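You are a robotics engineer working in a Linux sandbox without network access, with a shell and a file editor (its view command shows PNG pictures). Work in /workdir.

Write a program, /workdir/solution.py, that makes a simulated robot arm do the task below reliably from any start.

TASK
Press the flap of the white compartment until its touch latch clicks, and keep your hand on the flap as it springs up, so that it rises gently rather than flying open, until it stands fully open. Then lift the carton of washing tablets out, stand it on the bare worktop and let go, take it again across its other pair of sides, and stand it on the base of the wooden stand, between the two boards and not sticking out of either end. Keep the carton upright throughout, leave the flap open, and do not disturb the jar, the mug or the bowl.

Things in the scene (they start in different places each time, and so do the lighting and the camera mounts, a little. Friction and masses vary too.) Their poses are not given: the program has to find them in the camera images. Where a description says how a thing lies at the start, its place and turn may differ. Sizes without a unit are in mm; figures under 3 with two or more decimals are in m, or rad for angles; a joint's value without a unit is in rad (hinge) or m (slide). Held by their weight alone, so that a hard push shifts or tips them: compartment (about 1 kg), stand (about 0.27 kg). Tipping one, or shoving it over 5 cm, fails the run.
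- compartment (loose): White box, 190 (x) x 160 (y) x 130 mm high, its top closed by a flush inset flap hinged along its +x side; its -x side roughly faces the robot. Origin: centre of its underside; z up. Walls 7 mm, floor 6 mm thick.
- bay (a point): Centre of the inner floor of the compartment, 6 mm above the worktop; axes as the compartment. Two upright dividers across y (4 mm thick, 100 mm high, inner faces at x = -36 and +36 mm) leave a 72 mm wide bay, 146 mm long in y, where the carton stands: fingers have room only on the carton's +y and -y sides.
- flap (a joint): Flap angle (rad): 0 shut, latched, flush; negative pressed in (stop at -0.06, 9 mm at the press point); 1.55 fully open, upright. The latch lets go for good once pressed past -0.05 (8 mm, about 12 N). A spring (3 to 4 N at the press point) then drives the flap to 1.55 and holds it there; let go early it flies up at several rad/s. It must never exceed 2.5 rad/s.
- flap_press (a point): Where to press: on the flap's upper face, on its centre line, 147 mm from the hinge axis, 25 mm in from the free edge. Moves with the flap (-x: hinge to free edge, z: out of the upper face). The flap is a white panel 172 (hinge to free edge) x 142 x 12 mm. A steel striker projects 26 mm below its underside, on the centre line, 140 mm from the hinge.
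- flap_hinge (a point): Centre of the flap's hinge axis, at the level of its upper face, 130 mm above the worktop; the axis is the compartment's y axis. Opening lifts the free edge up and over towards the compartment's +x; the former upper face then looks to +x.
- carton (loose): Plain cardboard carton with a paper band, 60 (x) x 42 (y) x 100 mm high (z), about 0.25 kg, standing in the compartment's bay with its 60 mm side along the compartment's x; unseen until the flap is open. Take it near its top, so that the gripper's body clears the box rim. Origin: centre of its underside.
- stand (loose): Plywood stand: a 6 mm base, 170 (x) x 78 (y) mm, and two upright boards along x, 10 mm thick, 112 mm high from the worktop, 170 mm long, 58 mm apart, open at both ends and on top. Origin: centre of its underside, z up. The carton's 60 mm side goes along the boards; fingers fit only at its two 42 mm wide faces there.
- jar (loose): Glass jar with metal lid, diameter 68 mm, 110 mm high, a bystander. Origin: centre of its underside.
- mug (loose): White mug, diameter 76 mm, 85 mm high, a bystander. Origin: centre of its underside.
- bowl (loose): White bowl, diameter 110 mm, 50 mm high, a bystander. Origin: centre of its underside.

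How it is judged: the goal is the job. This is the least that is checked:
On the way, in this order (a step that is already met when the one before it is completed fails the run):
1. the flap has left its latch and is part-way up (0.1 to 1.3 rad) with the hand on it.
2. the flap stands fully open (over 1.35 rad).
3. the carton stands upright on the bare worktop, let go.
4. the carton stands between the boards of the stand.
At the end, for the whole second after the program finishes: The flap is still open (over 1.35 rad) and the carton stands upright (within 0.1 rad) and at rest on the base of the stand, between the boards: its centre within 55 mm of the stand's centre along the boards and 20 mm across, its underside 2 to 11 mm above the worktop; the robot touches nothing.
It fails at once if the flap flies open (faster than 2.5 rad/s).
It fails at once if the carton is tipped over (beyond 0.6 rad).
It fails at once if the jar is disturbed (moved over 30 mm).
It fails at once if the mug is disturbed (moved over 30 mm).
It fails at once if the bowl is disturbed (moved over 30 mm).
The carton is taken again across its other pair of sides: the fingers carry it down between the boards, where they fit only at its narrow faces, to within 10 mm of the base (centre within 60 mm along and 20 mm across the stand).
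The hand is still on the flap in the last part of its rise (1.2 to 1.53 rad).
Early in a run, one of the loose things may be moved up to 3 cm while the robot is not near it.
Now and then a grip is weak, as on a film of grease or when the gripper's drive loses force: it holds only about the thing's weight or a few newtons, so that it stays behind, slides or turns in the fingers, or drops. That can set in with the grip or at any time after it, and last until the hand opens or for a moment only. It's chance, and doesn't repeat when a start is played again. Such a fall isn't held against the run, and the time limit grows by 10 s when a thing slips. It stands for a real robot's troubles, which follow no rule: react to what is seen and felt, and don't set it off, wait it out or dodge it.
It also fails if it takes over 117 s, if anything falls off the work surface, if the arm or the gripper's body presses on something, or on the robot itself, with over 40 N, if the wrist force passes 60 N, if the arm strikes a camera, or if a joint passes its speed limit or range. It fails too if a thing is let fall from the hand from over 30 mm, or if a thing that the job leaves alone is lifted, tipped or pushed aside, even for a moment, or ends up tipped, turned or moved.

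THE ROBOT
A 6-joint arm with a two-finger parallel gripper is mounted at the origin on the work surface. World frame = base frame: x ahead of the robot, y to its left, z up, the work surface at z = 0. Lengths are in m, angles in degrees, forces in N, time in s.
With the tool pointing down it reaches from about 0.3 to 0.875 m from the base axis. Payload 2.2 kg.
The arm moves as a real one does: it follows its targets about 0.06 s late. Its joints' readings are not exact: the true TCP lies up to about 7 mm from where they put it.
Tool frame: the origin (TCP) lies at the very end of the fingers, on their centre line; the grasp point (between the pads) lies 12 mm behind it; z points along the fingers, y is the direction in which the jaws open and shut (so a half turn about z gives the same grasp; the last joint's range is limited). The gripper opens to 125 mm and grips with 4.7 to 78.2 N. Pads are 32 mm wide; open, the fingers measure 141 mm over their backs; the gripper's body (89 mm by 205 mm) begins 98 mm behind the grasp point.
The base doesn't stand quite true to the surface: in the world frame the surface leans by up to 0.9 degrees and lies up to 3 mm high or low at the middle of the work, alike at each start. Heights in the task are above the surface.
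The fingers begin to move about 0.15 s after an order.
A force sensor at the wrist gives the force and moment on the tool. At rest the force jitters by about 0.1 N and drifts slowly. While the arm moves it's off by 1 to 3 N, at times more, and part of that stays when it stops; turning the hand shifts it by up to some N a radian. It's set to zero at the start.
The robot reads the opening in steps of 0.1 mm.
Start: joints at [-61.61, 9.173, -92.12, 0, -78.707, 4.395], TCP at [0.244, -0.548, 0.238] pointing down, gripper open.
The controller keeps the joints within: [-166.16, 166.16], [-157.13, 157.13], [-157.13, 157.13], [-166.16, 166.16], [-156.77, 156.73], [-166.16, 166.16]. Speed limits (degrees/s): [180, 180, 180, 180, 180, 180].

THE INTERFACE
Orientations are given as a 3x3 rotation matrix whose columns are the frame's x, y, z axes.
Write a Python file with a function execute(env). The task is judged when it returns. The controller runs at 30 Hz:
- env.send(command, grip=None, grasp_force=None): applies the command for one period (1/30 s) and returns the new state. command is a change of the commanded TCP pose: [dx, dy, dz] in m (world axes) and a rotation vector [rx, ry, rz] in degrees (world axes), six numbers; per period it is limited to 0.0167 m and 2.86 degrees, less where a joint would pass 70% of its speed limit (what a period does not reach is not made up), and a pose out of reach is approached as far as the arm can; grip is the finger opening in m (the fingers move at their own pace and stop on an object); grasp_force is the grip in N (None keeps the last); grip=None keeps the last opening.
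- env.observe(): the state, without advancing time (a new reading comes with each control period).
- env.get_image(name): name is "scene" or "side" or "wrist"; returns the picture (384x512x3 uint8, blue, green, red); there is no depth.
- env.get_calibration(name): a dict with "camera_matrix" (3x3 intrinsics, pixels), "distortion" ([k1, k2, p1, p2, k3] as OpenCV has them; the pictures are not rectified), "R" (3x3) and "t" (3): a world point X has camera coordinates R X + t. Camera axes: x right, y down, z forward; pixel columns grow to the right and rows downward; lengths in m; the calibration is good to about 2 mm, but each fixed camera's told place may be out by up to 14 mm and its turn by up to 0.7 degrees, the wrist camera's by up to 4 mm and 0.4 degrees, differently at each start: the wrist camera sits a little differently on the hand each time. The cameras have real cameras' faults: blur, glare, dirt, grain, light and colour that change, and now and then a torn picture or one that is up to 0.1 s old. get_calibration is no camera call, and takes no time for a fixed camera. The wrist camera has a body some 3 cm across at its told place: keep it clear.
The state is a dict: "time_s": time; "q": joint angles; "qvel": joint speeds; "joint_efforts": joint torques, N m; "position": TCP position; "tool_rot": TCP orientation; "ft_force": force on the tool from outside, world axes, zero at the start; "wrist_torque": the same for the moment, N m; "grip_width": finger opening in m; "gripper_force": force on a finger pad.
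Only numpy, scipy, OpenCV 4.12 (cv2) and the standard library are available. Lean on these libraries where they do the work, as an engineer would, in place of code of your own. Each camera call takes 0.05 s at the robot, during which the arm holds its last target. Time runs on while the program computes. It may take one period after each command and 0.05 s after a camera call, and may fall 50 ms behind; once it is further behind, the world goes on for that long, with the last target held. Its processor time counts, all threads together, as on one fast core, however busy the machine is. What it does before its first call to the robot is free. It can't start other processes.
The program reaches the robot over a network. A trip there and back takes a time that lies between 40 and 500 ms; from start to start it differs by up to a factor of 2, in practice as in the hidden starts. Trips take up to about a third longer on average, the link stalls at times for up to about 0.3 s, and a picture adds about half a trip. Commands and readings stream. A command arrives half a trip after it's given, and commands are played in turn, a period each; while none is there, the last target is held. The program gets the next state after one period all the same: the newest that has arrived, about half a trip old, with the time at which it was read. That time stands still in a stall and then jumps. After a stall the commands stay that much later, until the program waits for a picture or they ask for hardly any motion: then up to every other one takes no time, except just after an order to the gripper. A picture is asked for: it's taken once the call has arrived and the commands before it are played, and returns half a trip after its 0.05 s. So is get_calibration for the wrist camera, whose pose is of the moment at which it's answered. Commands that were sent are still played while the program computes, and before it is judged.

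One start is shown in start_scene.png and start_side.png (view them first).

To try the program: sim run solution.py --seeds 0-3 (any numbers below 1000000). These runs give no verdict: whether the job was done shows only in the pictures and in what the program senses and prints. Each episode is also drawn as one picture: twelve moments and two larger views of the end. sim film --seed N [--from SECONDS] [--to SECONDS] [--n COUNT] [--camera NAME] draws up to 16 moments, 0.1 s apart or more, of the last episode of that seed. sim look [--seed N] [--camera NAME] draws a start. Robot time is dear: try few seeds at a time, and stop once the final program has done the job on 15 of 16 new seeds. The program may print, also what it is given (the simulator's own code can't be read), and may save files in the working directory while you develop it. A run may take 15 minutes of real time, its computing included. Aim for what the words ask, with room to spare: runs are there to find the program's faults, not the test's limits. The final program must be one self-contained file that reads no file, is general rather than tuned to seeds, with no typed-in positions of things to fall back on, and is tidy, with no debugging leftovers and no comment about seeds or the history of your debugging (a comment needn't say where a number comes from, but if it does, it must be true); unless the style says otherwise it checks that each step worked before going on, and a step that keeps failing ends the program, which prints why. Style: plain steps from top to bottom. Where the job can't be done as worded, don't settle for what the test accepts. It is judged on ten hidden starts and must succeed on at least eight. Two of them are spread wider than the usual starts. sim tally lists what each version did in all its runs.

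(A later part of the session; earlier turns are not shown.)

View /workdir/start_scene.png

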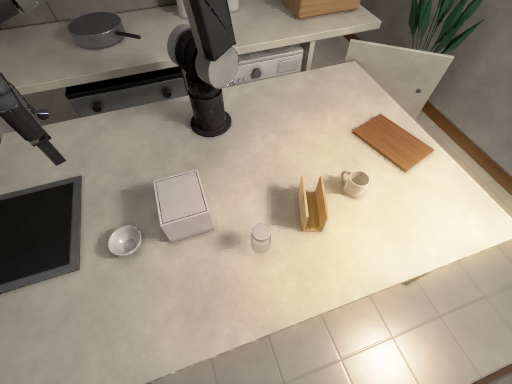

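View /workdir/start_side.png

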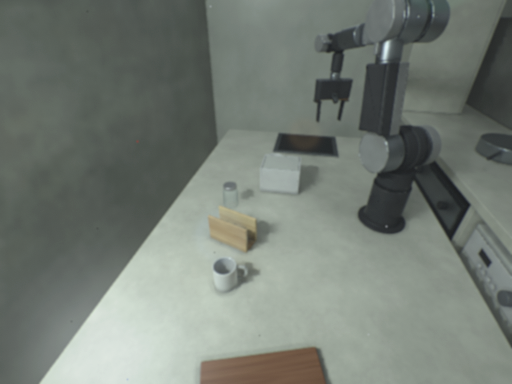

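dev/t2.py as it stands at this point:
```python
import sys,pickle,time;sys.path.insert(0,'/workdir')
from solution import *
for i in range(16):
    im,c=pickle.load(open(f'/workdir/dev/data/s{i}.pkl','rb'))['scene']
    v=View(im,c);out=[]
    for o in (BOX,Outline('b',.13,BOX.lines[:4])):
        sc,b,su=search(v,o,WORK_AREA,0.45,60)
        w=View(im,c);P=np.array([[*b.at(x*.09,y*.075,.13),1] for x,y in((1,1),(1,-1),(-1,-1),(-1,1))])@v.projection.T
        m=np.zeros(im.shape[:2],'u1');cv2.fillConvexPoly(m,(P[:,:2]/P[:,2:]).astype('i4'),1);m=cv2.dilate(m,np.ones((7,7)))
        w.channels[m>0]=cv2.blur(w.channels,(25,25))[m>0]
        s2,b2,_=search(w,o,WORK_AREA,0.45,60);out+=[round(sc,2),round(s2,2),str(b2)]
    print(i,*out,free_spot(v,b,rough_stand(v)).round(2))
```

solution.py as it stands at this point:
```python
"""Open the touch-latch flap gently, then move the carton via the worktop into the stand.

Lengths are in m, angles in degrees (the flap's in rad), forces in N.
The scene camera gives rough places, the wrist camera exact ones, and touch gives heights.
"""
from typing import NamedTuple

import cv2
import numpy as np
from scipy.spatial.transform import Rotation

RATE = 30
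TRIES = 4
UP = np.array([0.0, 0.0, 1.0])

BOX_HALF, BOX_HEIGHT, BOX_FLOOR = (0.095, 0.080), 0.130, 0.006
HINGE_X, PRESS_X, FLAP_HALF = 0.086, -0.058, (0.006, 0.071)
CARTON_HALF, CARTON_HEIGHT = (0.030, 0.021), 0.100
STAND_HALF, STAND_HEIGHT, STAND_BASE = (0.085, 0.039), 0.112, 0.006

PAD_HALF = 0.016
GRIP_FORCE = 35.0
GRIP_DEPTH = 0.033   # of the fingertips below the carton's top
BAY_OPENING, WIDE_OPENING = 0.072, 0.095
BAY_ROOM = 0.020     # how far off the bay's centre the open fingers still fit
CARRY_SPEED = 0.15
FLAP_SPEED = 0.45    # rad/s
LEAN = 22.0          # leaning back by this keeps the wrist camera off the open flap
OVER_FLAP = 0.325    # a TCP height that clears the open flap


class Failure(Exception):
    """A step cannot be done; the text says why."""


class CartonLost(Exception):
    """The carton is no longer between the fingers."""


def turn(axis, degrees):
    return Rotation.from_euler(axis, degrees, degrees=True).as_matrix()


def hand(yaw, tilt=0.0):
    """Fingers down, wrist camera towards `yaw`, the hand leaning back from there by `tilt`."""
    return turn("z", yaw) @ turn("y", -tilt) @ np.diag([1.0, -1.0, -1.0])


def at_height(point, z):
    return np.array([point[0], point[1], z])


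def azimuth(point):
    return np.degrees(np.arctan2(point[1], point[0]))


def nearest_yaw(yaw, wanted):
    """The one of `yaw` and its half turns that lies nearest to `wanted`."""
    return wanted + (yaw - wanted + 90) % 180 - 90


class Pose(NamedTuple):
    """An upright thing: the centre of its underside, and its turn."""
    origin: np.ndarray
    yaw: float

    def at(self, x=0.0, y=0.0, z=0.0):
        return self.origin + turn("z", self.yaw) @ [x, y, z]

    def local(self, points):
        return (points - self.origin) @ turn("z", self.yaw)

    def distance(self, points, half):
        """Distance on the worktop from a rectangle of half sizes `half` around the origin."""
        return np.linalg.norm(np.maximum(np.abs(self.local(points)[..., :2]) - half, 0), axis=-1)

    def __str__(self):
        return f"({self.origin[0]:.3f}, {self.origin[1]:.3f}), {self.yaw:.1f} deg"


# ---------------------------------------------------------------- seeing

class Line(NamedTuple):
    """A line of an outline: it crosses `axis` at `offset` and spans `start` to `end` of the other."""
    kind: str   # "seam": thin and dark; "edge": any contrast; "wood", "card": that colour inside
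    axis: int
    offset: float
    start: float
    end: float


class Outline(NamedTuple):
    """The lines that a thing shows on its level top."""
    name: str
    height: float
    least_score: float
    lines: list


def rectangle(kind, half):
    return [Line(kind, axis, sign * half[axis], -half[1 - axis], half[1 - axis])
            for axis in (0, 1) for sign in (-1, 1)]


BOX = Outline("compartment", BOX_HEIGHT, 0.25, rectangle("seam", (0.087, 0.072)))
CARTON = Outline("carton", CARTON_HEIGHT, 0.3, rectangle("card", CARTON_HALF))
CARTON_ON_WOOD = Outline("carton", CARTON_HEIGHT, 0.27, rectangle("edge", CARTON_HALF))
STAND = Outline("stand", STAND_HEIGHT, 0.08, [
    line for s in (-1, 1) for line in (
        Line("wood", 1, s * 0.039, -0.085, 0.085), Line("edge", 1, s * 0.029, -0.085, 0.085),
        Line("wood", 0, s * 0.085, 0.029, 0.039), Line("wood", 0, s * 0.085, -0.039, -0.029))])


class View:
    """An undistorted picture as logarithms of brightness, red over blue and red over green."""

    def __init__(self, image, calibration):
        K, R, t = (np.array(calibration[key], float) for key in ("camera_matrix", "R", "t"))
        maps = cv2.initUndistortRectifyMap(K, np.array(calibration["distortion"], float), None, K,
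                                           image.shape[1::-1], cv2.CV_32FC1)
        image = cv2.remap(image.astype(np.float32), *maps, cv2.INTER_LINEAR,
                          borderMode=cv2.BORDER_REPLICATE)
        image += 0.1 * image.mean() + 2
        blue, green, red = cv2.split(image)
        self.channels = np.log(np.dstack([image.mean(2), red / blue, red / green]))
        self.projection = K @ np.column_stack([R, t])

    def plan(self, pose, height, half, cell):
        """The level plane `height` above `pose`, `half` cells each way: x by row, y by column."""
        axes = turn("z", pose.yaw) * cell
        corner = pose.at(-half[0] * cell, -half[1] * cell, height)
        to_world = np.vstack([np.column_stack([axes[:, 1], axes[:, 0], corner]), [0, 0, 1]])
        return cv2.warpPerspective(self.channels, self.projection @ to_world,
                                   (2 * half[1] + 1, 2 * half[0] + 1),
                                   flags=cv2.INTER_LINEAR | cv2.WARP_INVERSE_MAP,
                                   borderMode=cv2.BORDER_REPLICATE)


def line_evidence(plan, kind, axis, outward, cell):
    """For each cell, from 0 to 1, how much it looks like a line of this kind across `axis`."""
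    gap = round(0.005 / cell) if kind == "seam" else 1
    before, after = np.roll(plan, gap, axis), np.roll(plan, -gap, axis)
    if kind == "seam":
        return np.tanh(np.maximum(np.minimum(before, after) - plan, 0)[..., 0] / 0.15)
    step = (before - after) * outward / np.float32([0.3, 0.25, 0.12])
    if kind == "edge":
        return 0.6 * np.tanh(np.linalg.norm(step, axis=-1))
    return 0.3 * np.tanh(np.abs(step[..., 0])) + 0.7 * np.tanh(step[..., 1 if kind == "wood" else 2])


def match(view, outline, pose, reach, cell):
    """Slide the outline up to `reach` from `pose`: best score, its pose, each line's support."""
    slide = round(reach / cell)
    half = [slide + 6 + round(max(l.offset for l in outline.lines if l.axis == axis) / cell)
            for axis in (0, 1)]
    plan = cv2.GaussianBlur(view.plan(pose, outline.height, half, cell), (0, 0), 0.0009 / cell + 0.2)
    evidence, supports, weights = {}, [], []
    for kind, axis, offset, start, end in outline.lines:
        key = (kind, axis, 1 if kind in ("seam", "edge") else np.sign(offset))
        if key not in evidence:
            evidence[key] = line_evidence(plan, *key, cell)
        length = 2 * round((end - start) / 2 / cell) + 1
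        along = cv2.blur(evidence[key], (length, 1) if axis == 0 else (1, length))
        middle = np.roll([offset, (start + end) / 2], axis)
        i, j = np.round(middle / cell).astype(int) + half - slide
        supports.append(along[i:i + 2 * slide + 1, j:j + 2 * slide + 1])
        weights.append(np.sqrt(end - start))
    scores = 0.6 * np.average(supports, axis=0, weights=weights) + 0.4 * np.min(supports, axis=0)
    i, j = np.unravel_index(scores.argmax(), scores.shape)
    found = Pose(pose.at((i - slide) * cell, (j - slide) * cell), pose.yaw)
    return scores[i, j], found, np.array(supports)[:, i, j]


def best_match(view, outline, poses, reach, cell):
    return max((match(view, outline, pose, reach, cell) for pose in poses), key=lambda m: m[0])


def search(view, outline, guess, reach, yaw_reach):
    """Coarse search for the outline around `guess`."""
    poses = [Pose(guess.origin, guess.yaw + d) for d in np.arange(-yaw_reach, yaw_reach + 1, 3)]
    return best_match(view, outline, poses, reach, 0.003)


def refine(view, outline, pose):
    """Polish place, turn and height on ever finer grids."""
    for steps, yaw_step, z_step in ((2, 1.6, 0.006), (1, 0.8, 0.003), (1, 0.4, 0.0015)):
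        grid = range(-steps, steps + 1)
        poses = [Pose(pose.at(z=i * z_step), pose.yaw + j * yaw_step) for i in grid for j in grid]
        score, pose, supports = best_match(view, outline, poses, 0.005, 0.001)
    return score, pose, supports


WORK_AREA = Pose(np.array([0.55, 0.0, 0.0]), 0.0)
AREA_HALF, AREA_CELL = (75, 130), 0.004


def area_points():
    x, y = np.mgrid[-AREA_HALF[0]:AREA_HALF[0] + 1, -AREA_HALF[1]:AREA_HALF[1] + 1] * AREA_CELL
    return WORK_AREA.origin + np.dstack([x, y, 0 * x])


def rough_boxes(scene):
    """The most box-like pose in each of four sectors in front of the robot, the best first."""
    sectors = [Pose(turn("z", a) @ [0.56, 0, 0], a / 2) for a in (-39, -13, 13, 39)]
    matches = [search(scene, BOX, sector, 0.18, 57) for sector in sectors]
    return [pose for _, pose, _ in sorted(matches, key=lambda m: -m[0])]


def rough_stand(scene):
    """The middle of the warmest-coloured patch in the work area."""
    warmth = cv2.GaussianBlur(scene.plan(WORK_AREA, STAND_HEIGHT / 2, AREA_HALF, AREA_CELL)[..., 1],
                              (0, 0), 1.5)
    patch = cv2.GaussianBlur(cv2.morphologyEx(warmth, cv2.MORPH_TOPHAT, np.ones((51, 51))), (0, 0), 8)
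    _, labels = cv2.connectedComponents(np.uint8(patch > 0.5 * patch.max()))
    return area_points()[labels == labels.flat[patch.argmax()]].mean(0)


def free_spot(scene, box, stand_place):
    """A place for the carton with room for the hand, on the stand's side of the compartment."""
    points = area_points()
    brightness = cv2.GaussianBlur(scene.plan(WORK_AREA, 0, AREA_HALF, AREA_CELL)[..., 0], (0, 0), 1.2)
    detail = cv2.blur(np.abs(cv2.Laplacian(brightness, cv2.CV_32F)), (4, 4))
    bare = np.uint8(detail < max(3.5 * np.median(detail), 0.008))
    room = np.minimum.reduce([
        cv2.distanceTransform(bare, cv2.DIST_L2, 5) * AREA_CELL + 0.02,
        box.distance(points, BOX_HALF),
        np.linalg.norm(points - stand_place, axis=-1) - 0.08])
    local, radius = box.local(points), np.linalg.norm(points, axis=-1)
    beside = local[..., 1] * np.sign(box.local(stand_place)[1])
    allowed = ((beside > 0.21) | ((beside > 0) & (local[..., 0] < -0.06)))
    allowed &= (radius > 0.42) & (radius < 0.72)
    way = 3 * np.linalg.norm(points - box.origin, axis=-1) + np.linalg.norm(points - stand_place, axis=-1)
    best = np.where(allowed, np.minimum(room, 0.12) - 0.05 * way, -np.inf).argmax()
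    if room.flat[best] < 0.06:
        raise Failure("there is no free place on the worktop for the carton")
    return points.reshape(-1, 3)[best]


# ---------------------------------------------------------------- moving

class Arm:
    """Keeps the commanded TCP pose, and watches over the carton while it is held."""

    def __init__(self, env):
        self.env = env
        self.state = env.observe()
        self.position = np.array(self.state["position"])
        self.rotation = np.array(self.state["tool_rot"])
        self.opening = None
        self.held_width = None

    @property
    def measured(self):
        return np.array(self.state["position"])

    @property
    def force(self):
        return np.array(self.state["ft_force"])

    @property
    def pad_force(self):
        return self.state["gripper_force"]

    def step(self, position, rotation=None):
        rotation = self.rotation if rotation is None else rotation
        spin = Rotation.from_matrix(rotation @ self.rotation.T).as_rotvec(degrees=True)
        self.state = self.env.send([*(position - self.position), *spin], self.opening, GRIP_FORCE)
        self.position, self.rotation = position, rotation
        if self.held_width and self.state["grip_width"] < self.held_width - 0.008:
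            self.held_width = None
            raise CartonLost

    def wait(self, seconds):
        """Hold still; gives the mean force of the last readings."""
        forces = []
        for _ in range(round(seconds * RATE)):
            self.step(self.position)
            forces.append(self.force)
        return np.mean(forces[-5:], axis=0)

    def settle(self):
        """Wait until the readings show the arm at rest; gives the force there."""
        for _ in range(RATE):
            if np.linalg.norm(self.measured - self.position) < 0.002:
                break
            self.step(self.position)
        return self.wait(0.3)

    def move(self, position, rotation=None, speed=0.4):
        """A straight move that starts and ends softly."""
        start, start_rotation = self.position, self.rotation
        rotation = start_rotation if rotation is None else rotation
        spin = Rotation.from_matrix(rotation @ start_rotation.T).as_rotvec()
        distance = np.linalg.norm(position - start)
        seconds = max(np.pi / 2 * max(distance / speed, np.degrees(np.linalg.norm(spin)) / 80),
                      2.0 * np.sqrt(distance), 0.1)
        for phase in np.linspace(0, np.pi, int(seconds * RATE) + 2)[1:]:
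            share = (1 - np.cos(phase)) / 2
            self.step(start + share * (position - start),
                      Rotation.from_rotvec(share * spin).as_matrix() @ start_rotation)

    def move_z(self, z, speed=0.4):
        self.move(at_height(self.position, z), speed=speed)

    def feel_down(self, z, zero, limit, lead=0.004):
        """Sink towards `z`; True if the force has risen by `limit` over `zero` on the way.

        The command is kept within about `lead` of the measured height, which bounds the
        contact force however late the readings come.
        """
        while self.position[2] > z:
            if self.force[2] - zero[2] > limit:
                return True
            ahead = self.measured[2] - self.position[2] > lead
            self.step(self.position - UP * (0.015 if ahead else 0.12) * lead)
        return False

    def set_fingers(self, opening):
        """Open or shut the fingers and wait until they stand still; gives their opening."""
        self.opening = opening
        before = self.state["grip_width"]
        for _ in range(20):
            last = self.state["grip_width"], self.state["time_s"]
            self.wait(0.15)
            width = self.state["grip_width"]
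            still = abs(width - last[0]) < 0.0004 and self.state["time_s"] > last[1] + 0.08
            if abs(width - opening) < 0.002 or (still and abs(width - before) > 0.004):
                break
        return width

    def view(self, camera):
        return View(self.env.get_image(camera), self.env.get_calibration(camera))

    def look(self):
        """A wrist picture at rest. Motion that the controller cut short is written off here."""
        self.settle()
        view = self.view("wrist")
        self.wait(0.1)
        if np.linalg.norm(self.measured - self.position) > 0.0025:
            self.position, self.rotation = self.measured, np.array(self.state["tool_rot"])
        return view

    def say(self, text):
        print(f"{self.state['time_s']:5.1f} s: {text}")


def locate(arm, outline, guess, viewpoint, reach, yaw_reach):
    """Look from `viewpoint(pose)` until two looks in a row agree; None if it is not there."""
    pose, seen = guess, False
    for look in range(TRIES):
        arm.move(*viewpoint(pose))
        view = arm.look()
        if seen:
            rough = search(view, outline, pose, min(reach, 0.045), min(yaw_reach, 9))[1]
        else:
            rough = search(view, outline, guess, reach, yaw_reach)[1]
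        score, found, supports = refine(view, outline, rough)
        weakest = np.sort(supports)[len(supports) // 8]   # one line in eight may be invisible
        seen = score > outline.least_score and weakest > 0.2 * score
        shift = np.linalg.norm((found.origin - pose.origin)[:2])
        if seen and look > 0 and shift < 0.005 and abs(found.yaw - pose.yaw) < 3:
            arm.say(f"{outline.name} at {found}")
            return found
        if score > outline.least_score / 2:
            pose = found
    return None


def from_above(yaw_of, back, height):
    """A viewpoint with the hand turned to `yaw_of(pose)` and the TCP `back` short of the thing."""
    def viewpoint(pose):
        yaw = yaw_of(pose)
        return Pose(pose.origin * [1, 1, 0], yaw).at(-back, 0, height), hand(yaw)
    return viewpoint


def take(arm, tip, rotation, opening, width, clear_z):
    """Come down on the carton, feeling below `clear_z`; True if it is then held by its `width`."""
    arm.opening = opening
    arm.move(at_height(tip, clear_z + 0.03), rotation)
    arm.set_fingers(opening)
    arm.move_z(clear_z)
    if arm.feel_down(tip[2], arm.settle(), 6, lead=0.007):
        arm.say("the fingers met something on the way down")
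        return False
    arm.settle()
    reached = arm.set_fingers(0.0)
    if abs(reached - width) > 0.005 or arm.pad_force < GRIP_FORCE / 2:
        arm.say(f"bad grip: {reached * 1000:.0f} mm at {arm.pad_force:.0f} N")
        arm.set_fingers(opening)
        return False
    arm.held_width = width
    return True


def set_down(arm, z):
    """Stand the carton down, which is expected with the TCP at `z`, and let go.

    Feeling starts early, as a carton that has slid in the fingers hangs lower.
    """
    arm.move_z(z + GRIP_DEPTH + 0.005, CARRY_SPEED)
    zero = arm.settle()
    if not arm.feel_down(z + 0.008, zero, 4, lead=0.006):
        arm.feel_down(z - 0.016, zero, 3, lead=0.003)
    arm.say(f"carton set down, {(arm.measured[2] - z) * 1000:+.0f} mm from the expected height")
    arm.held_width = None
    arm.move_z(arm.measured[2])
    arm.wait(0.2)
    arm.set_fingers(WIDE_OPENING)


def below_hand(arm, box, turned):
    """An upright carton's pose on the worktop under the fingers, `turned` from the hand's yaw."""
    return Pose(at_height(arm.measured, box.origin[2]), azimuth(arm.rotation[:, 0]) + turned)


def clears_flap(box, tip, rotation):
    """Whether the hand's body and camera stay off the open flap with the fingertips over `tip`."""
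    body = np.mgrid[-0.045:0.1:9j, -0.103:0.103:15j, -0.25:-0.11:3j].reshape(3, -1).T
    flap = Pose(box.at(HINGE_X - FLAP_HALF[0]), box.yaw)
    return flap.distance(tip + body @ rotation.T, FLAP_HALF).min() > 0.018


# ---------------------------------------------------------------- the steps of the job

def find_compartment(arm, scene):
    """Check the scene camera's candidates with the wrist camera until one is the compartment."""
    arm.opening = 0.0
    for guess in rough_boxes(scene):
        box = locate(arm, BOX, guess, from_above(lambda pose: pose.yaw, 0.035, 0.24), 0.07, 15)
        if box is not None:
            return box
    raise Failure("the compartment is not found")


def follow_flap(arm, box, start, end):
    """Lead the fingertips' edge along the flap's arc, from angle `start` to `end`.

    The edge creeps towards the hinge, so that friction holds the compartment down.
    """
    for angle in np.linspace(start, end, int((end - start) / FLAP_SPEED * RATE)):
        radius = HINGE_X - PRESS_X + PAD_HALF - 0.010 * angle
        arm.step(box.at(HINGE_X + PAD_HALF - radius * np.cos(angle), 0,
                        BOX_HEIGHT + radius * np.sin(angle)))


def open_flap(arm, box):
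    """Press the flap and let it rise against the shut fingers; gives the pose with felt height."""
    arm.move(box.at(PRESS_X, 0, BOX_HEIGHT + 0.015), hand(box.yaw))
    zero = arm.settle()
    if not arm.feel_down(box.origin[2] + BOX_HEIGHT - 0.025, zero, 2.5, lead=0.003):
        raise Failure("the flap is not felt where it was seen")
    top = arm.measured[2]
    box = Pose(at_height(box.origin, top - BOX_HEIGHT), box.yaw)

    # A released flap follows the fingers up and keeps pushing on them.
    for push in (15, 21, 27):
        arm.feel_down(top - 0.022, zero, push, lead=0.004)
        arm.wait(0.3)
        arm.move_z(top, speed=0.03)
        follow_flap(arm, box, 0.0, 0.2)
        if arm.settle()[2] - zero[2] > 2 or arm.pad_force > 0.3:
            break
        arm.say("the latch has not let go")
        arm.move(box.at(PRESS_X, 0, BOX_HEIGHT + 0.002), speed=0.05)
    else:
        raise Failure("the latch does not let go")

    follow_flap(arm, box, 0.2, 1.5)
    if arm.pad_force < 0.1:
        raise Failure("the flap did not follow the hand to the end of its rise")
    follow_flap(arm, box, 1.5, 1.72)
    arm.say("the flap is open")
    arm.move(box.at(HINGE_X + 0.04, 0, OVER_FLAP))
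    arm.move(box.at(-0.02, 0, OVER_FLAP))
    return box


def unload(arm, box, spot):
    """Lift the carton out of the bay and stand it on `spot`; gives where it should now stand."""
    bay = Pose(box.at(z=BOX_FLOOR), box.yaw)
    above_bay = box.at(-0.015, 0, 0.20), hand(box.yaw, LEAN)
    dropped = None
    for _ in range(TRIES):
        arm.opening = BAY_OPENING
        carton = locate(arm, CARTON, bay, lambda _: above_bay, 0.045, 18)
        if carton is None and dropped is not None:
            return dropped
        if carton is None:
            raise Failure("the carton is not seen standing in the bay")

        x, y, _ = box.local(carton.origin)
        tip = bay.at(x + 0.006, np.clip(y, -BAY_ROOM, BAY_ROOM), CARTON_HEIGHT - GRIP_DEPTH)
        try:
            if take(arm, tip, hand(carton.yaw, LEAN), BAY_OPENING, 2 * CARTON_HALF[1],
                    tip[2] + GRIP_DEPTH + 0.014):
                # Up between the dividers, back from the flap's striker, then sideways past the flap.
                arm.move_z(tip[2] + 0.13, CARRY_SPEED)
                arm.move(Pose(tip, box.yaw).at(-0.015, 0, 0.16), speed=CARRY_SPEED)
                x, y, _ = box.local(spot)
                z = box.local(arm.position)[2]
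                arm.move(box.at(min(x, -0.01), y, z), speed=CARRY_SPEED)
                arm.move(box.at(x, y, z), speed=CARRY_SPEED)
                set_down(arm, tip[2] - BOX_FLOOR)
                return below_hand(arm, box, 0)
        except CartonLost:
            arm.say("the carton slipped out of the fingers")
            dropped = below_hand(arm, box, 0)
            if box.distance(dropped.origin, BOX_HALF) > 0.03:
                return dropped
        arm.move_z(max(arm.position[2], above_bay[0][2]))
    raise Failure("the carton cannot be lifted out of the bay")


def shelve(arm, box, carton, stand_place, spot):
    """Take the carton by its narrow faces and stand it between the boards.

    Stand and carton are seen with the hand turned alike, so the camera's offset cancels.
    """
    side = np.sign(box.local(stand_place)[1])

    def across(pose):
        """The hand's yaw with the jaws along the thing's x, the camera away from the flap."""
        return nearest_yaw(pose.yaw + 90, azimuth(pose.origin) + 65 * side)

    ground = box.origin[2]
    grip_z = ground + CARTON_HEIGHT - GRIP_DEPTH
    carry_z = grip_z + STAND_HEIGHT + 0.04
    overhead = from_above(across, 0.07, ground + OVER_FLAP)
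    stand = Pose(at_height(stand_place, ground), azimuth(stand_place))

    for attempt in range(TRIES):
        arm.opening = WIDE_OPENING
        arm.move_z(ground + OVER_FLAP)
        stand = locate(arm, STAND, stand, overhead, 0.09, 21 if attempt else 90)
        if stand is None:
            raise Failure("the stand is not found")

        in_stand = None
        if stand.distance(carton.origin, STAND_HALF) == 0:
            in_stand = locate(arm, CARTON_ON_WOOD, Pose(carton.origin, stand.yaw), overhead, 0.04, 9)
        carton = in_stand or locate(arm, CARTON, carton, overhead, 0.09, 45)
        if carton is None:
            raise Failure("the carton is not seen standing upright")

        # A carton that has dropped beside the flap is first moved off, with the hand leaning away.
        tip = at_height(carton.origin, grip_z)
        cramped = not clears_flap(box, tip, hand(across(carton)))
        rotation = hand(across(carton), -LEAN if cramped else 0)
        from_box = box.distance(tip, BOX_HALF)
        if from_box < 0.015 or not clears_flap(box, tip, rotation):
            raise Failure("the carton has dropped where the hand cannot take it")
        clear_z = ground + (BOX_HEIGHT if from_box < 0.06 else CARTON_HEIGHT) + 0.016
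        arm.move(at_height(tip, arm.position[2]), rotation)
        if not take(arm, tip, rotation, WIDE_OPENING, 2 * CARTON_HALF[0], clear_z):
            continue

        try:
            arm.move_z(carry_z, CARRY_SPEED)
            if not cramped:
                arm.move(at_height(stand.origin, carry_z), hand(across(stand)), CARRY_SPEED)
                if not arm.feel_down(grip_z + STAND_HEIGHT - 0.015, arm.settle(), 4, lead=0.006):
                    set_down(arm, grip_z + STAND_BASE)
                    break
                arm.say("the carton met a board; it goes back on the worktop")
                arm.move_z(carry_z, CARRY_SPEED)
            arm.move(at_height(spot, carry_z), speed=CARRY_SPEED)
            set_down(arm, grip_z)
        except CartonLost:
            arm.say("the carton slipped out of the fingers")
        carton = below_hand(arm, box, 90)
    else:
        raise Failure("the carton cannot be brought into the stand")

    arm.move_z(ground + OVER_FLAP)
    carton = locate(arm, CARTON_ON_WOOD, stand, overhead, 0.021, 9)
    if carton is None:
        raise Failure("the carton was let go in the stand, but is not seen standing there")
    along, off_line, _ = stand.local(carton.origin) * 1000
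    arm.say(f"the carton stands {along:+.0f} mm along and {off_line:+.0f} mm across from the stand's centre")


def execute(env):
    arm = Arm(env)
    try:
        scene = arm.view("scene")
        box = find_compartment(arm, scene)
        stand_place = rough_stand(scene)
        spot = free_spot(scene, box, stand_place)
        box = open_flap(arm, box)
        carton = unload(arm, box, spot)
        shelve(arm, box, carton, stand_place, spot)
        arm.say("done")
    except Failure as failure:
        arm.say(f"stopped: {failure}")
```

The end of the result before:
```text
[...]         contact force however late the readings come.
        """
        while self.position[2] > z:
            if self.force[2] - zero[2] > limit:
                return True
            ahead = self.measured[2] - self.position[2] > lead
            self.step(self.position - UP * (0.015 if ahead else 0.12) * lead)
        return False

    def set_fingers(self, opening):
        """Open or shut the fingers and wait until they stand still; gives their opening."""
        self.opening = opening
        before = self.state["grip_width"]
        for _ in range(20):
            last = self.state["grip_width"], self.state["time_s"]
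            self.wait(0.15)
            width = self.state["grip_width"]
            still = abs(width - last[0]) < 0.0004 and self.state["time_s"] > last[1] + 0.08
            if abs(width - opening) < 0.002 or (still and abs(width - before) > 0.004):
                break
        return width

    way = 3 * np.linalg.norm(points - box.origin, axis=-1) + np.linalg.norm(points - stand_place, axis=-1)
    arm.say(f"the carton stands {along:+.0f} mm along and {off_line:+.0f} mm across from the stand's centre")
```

```bash
cd /workdir; python3 - <<'E'
s=open('solution.py').read()
def rep(a,b):
    global s
    assert s.count(a)==1,a
    s=s.replace(a,b)
rep('''        """Sink towards `z`; True if the force has risen by `limit` over `zero` on the way.
''','''        """Sink towards `z` until the force stays `limit` over `zero`; gives that height, or None.
''')
rep('''            if self.force[2] - zero[2] > limit:
                return True
''','''            height = self.measured[2]
            if self.force[2] - zero[2] > limit and self.wait(0.17)[2] - zero[2] > limit:
                return height
''')
rep('''lead)
        return False''','''lead)
        return None''')
rep('def feel_down(self, z, zero, limit, lead=0.004)','def feel_down(self, z, zero, limit, lead)')
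rep('arm.settle(), 6, lead=0.007):','arm.settle(), 6, lead=0.007) is not None:')
rep('if not arm.feel_down(z + 0.008, zero, 4, lead=0.006):','if arm.feel_down(z + 0.008, zero, 4, lead=0.006) is None:')
rep('if not arm.feel_down(grip_z + STAND_HEIGHT - 0.015, arm.settle(), 4, lead=0.006):','if arm.feel_down(grip_z + STAND_HEIGHT - 0.015, arm.settle(), 4, lead=0.006) is None:')
rep('''    if not arm.feel_down(box.origin[2] + BOX_HEIGHT - 0.025, zero, 2.5, lead=0.003):
        raise Failure("the flap is not felt where it was seen")
    top = arm.measured[2]
''','''    top = arm.feel_down(box.origin[2] + BOX_HEIGHT - 0.025, zero, 2.5, lead=0.003)
    if top is None:
        raise Failure("the flap is not felt where it was seen")
''')
rep('''        arm.wait(0.3)
        arm.move_z(top''','''        arm.wait(0.15)
        arm.move_z(top''')
rep('''from angle `start` to `end`.
''','''from angle `start` to `end`; True if it is felt.
''')
rep('''    for angle in np.linspace(start''','''    felt = False
    for angle in np.linspace(start''')
rep('''                        BOX_HEIGHT + radius * np.sin(angle)))
''','''                        BOX_HEIGHT + radius * np.sin(angle)))
        felt |= arm.pad_force > 0.1
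    return felt
''')
rep('''    follow_flap(arm, box, 0.2, 1.5)
    if arm.pad_force < 0.1:
        raise Failure("the flap did not follow the hand to the end of its rise")
    follow_flap(arm, box, 1.5, 1.72)
''','''    follow_flap(arm, box, 0.2, 1.4)
    if not follow_flap(arm, box, 1.4, 1.72):
        raise Failure("the flap did not follow the hand to the end of its rise")
''')
rep('''    way = 3 * np.linalg.norm(points - box.origin, axis=-1) + np.linalg.norm(points - stand_place, axis=-1)''','''    way = 3 * np.linalg.norm(points - box.origin, axis=-1) + from_stand''')
rep('''        np.linalg.norm(points - stand_place, axis=-1) - 0.08])''','''        from_stand - 0.08])''')
rep('''    room = np.minimum.reduce([''','''    from_stand = np.linalg.norm(points - stand_place, axis=-1)
    room = np.minimum.reduce([''')
rep('''f"the carton stands {along:+.0f} mm along and {off_line:+.0f} mm across from the stand's centre"''','''f"carton in the stand: {along:+.0f} mm along, {off_line:+.0f} mm across"''')
rep('"""For each cell, from 0 to 1, how much','"""For each cell, at most 1, how much')
rep('the wrist camera exact ones','the wrist camera fine ones')
open('solution.py','w').write(s)
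E
mkdir -p dev/looks; for s in $(seq 100 159); do f=$(sim look --seed $s | awk '{print $2}'); mv $f dev/looks/$s.png; done
cat > dev/t4.py <<'E'
import sys,pickle,time;sys.path.insert(0,'/workdir')
from solution import *
C=[pickle.load(open(f'/workdir/dev/data/s{i}.pkl','rb'))['scene'][1] for i in range(16)]
c=dict(C[0]);c['R']=Rotation.from_matrix([x['R'] for x in C]).mean().as_matrix();c['t']=np.mean([x['t'] for x in C],0)
T=[]
for i in range(100,160):
    im=cv2.imread(f'/workdir/dev/looks/{i}.png');v=View(im,c)
    B=rough_boxes(v);b=B[0];st=rough_stand(v)
    warmth = cv2.GaussianBlur(v.plan(WORK_AREA, STAND_HEIGHT / 2, AREA_HALF, AREA_CELL)[..., 1],(0, 0), 1.5)
    patch = cv2.GaussianBlur(cv2.morphologyEx(warmth, cv2.MORPH_TOPHAT, np.ones((51, 51))), (0, 0), 8)
    sec=patch[np.linalg.norm(area_points()-st,axis=-1)>.15].max()
    try: sp=free_spot(v,b,st)
    except Failure: sp=st;print('NO SPOT')
    print(i,b,round(np.hypot(*b.origin[:2]),2),round(b.yaw-azimuth(b.origin)),st.round(2),(b.local(st)).round(2),round(float(patch.max()),2),round(float(sec),2),sp.round(2))
    def px(q): u=v.projection@[*q,1];return tuple(np.round(u[:2]/u[2]).astype(int))
    cv2.polylines(im,[np.array([px(b.at(x*.095,y*.08,.13)) for x,y in((1,1),(1,-1),(-1,-1),(-1,1))])],True,(0,255,0))
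    cv2.circle(im,px(st+[0,0,.056]),3,(255,0,0),-1);cv2.circle(im,px(sp),13,(0,0,255),1)
    T.append(im[100:310,80:410])
for k in (0,1): cv2.imwrite(f'/workdir/m{k}.png',np.vstack([np.hstack(T[i:i+5]) for i in range(30*k,30*k+30,5)]))
E
python3 dev/t4.py
```

View /workdir/m0.png

View /workdir/m1.png

```text
100 (0.626, 0.122), -29.5 deg 0.64 -41 [ 0.65 -0.34  0.  ] [ 0.25 -0.39  0.  ] 0.39 0.05 [ 0.58 -0.13  0.  ]
101 (0.460, -0.173), 16.5 deg 0.49 37 [0.69 0.19 0.  ] [0.32 0.28 0.  ] 0.39 0.03 [0.47 0.05 0.  ]
102 (0.527, 0.229), 19.5 deg 0.57 -4 [ 0.54 -0.16  0.  ] [-0.12 -0.37  0.  ] 0.57 0.08 [ 0.42 -0.02  0.  ]
103 (0.464, -0.232), -3.5 deg 0.52 23 [0.52 0.2  0.  ] [0.03 0.44 0.  ] 0.51 0.06 [0.71 0.09 0.  ]
104 (0.511, 0.298), -5.5 deg 0.59 -36 [ 0.54 -0.12  0.  ] [ 0.07 -0.42  0.  ] 0.55 0.05 [0.42 0.02 0.  ]
105 (0.543, 0.307), 6.5 deg 0.62 -23 [ 0.57 -0.2   0.  ] [-0.03 -0.5   0.  ] 0.31 0.05 [ 0.49 -0.01  0.  ]
106 (0.548, -0.129), -3.5 deg 0.56 10 [0.54 0.33 0.  ] [-0.03  0.46  0.  ] 0.49 0.06 [0.46 0.08 0.  ]
107 (0.569, 0.145), -5.5 deg 0.59 -20 [ 0.48 -0.34  0.  ] [-0.05 -0.49  0.  ] 0.39 0.06 [ 0.42 -0.06  0.  ]
108 (0.503, 0.190), -17.5 deg 0.54 -38 [ 0.63 -0.14  0.  ] [ 0.22 -0.27  0.  ] 0.41 0.04 [ 0.36 -0.22  0.  ]
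109 (0.457, -0.220), -15.5 deg 0.51 10 [0.52 0.28 0.  ] [-0.07  0.5   0.  ] 0.52 0.12 [ 0.49 -0.01  0.  ]
110 (0.468, -0.314), 4.5 deg 0.56 38 [0.54 0.22 0.  ] [0.12 0.53 0.  ] 0.45 0.13 [ 0.45 -0.1   0.  ]
111 (0.544, 0.314), -4.5 deg 0.63 -35 [ 0.62 -0.31  0.  ] [ 0.13 -0.61  0.  ] 0.49 0.04 [ 0.47 -0.04  0.  ]
112 (0.545, 0.314), -7.5 deg 0.63 -37 [ 0.46 -0.33  0.  ] [-0.   -0.64  0.  ] 0.43 0.06 [ 0.46 -0.02  0.  ]
113 (0.516, 0.118), -14.5 deg 0.53 -27 [ 0.62 -0.19  0.  ] [ 0.18 -0.27  0.  ] 0.44 0.09 [ 0.35 -0.24  0.  ]
114 (0.619, -0.100), -3.5 deg 0.63 6 [0.64 0.18 0.  ] [-0.    0.28  0.  ] 0.4 0.04 [0.37 0.21 0.  ]
115 (0.411, -0.302), -10.5 deg 0.51 26 [0.57 0.28 0.  ] [0.05 0.61 0.  ] 0.3 0.03 [ 0.45 -0.1   0.  ]
116 (0.546, 0.192), -5.5 deg 0.58 -25 [ 0.59 -0.23  0.  ] [ 0.09 -0.41  0.  ] 0.36 0.04 [ 0.41 -0.08  0.  ]
117 (0.641, 0.100), -29.5 deg 0.65 -38 [ 0.68 -0.16  0.  ] [ 0.16 -0.21  0.  ] 0.48 0.04 [ 0.42 -0.04  0.  ]
118 (0.500, -0.161), 13.5 deg 0.53 31 [0.6  0.39 0.  ] [0.23 0.51 0.  ] 0.55 0.12 [0.5  0.06 0.  ]
119 (0.491, 0.204), -8.5 deg 0.53 -31 [ 0.56 -0.36  0.  ] [ 0.15 -0.55  0.  ] 0.33 0.05 [ 0.44 -0.06  0.  ]
120 (0.533, 0.126), 15.5 deg 0.55 2 [ 0.6  -0.27  0.  ] [-0.04 -0.4   0.  ] 0.37 0.04 [ 0.33 -0.27  0.  ]
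121 (0.541, 0.229), -19.5 deg 0.59 -42 [ 0.62 -0.28  0.  ] [ 0.24 -0.46  0.  ] 0.39 0.05 [ 0.5  -0.11  0.  ]
122 (0.558, 0.201), -20.5 deg 0.59 -40 [ 0.53 -0.18  0.  ] [ 0.11 -0.37  0.  ] 0.29 0.04 [0.29 0.3  0.  ]
123 (0.634, -0.123), -9.5 deg 0.65 1 [0.67 0.28 0.  ] [-0.03  0.4   0.  ] 0.13 0.04 [0.44 0.08 0.  ]
124 (0.476, -0.058), 29.5 deg 0.48 36 [0.56 0.37 0.  ] [0.29 0.33 0.  ] 0.38 0.04 [0.33 0.26 0.  ]
125 (0.522, 0.224), -13.5 deg 0.57 -37 [ 0.45 -0.14  0.  ] [ 0.02 -0.37  0.  ] 0.46 0.05 [ 0.65 -0.18  0.  ]
126 (0.595, 0.243), -17.5 deg 0.64 -40 [ 0.55 -0.11  0.  ] [ 0.07 -0.35  0.  ] 0.41 0.04 [0.44 0.05 0.  ]
127 (0.507, 0.121), 3.5 deg 0.52 -10 [ 0.63 -0.13  0.  ] [ 0.11 -0.26  0.  ] 0.4 0.03 [ 0.37 -0.2   0.  ]
128 (0.462, -0.099), 17.5 deg 0.47 30 [0.43 0.36 0.  ] [0.11 0.45 0.  ] 0.19 0.05 [0.41 0.11 0.  ]
129 (0.537, -0.246), -4.5 deg 0.59 20 [0.48 0.19 0.  ] [-0.09  0.43  0.  ] 0.77 0.11 [ 0.42 -0.07  0.  ]
130 (0.483, -0.119), -9.5 deg 0.5 4 [0.52 0.22 0.  ] [-0.02  0.34  0.  ] 0.21 0.06 [0.71 0.12 0.  ]
131 (0.480, 0.240), 7.5 deg 0.54 -19 [ 0.61 -0.31  0.  ] [ 0.06 -0.57  0.  ] 0.45 0.06 [ 0.5  -0.09  0.  ]
132 (0.533, -0.254), 4.5 deg 0.59 30 [0.42 0.24 0.  ] [-0.08  0.5   0.  ] 0.29 0.05 [ 0.45 -0.06  0.  ]
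133 (0.556, 0.306), 0.5 deg 0.63 -28 [ 0.55 -0.29  0.  ] [-0.01 -0.59  0.  ] 0.41 0.07 [ 0.57 -0.04  0.  ]
134 (0.545, -0.141), -3.5 deg 0.56 11 [0.52 0.19 0.  ] [-0.05  0.33  0.  ] 0.49 0.05 [0.7  0.14 0.  ]
135 (0.572, 0.108), 6.5 deg 0.58 -4 [ 0.5  -0.23  0.  ] [-0.11 -0.33  0.  ] 0.5 0.06 [ 0.45 -0.06  0.  ]
136 (0.564, 0.242), 4.5 deg 0.61 -19 [ 0.56 -0.21  0.  ] [-0.04 -0.45  0.  ] 0.39 0.04 [ 0.44 -0.04  0.  ]
137 (0.488, 0.228), 3.5 deg 0.54 -21 [ 0.67 -0.16  0.  ] [ 0.16 -0.4   0.  ] 0.29 0.04 [ 0.43 -0.05  0.  ]
138 (0.489, 0.201), -4.5 deg 0.53 -27 [ 0.6  -0.14  0.  ] [ 0.14 -0.33  0.  ] 0.37 0.04 [ 0.35 -0.24  0.  ]
139 (0.445, 0.284), -8.5 deg 0.53 -41 [ 0.46 -0.14  0.  ] [ 0.07 -0.42  0.  ] 0.43 0.06 [ 0.63 -0.1   0.  ]
140 (0.512, 0.350), 28.5 deg 0.62 -6 [ 0.67 -0.19  0.  ] [-0.12 -0.55  0.  ] 0.43 0.07 [0.61 0.1  0.  ]
141 (0.544, -0.166), -15.5 deg 0.57 1 [0.49 0.28 0.  ] [-0.17  0.42  0.  ] 0.31 0.04 [0.7  0.12 0.  ]
142 (0.496, -0.129), 17.5 deg 0.51 32 [0.54 0.11 0.  ] [0.11 0.21 0.  ] 0.22 0.05 [0.67 0.25 0.  ]
143 (0.499, 0.246), 18.5 deg 0.56 -8 [ 0.5  -0.19  0.  ] [-0.14 -0.41  0.  ] 0.23 0.05 [ 0.42 -0.02  0.  ]
144 (0.609, -0.158), -12.5 deg 0.63 2 [0.62 0.22 0.  ] [-0.07  0.37  0.  ] 0.36 0.05 [0.42 0.04 0.  ]
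145 (0.577, 0.300), 13.5 deg 0.65 -14 [ 0.49 -0.21  0.  ] [-0.21 -0.48  0.  ] 0.31 0.04 [ 0.47 -0.01  0.  ]
146 (0.436, 0.215), 10.5 deg 0.49 -16 [ 0.56 -0.24  0.  ] [ 0.04 -0.47  0.  ] 0.37 0.09 [ 0.61 -0.06  0.  ]
147 (0.506, -0.316), -28.5 deg 0.6 3 [0.69 0.19 0.  ] [-0.08  0.53  0.  ] 0.38 0.06 [ 0.53 -0.1   0.  ]
148 (0.476, -0.203), 14.5 deg 0.52 38 [0.68 0.14 0.  ] [0.29 0.28 0.  ] 0.5 0.04 [0.44 0.01 0.  ]
149 (0.532, 0.298), -10.5 deg 0.61 -40 [ 0.48 -0.25  0.  ] [ 0.05 -0.55  0.  ] 0.53 0.07 [0.55 0.03 0.  ]
150 (0.471, 0.281), 13.5 deg 0.55 -17 [ 0.46 -0.1   0.  ] [-0.1  -0.37  0.  ] 0.3 0.08 [0.45 0.12 0.  ]
151 (0.539, -0.296), 4.5 deg 0.62 33 [0.69 0.28 0.  ] [0.2  0.56 0.  ] 0.57 0.05 [ 0.53 -0.08  0.  ]
152 (0.530, -0.330), -4.5 deg 0.62 27 [0.66 0.11 0.  ] [0.09 0.45 0.  ] 0.46 0.15 [ 0.54 -0.12  0.  ]
153 (0.561, 0.236), 22.5 deg 0.61 0 [ 0.54 -0.25  0.  ] [-0.21 -0.44  0.  ] 0.53 0.07 [ 0.55 -0.05  0.  ]
154 (0.567, 0.270), 9.5 deg 0.63 -16 [ 0.52 -0.17  0.  ] [-0.12 -0.43  0.  ] 0.25 0.04 [0.41 0.07 0.  ]
155 (0.531, 0.164), -7.5 deg 0.56 -25 [ 0.5  -0.13  0.  ] [ 0.01 -0.29  0.  ] 0.4 0.08 [ 0.68 -0.22  0.  ]
156 (0.411, -0.224), -30.5 deg 0.47 -2 [0.56 0.21 0.  ] [-0.09  0.45  0.  ] 0.35 0.04 [ 0.55 -0.06  0.  ]
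157 (0.590, -0.166), 17.5 deg 0.61 33 [0.58 0.29 0.  ] [0.13 0.44 0.  ] 0.6 0.1 [0.55 0.06 0.  ]
158 (0.564, -0.122), 20.5 deg 0.58 33 [0.62 0.18 0.  ] [0.16 0.26 0.  ] 0.97 0.08 [0.42 0.06 0.  ]
159 (0.479, -0.244), -15.5 deg 0.54 12 [0.66 0.28 0.  ] [0.04 0.55 0.  ] 0.46 0.12 [ 0.54 -0.04  0.  ]
```

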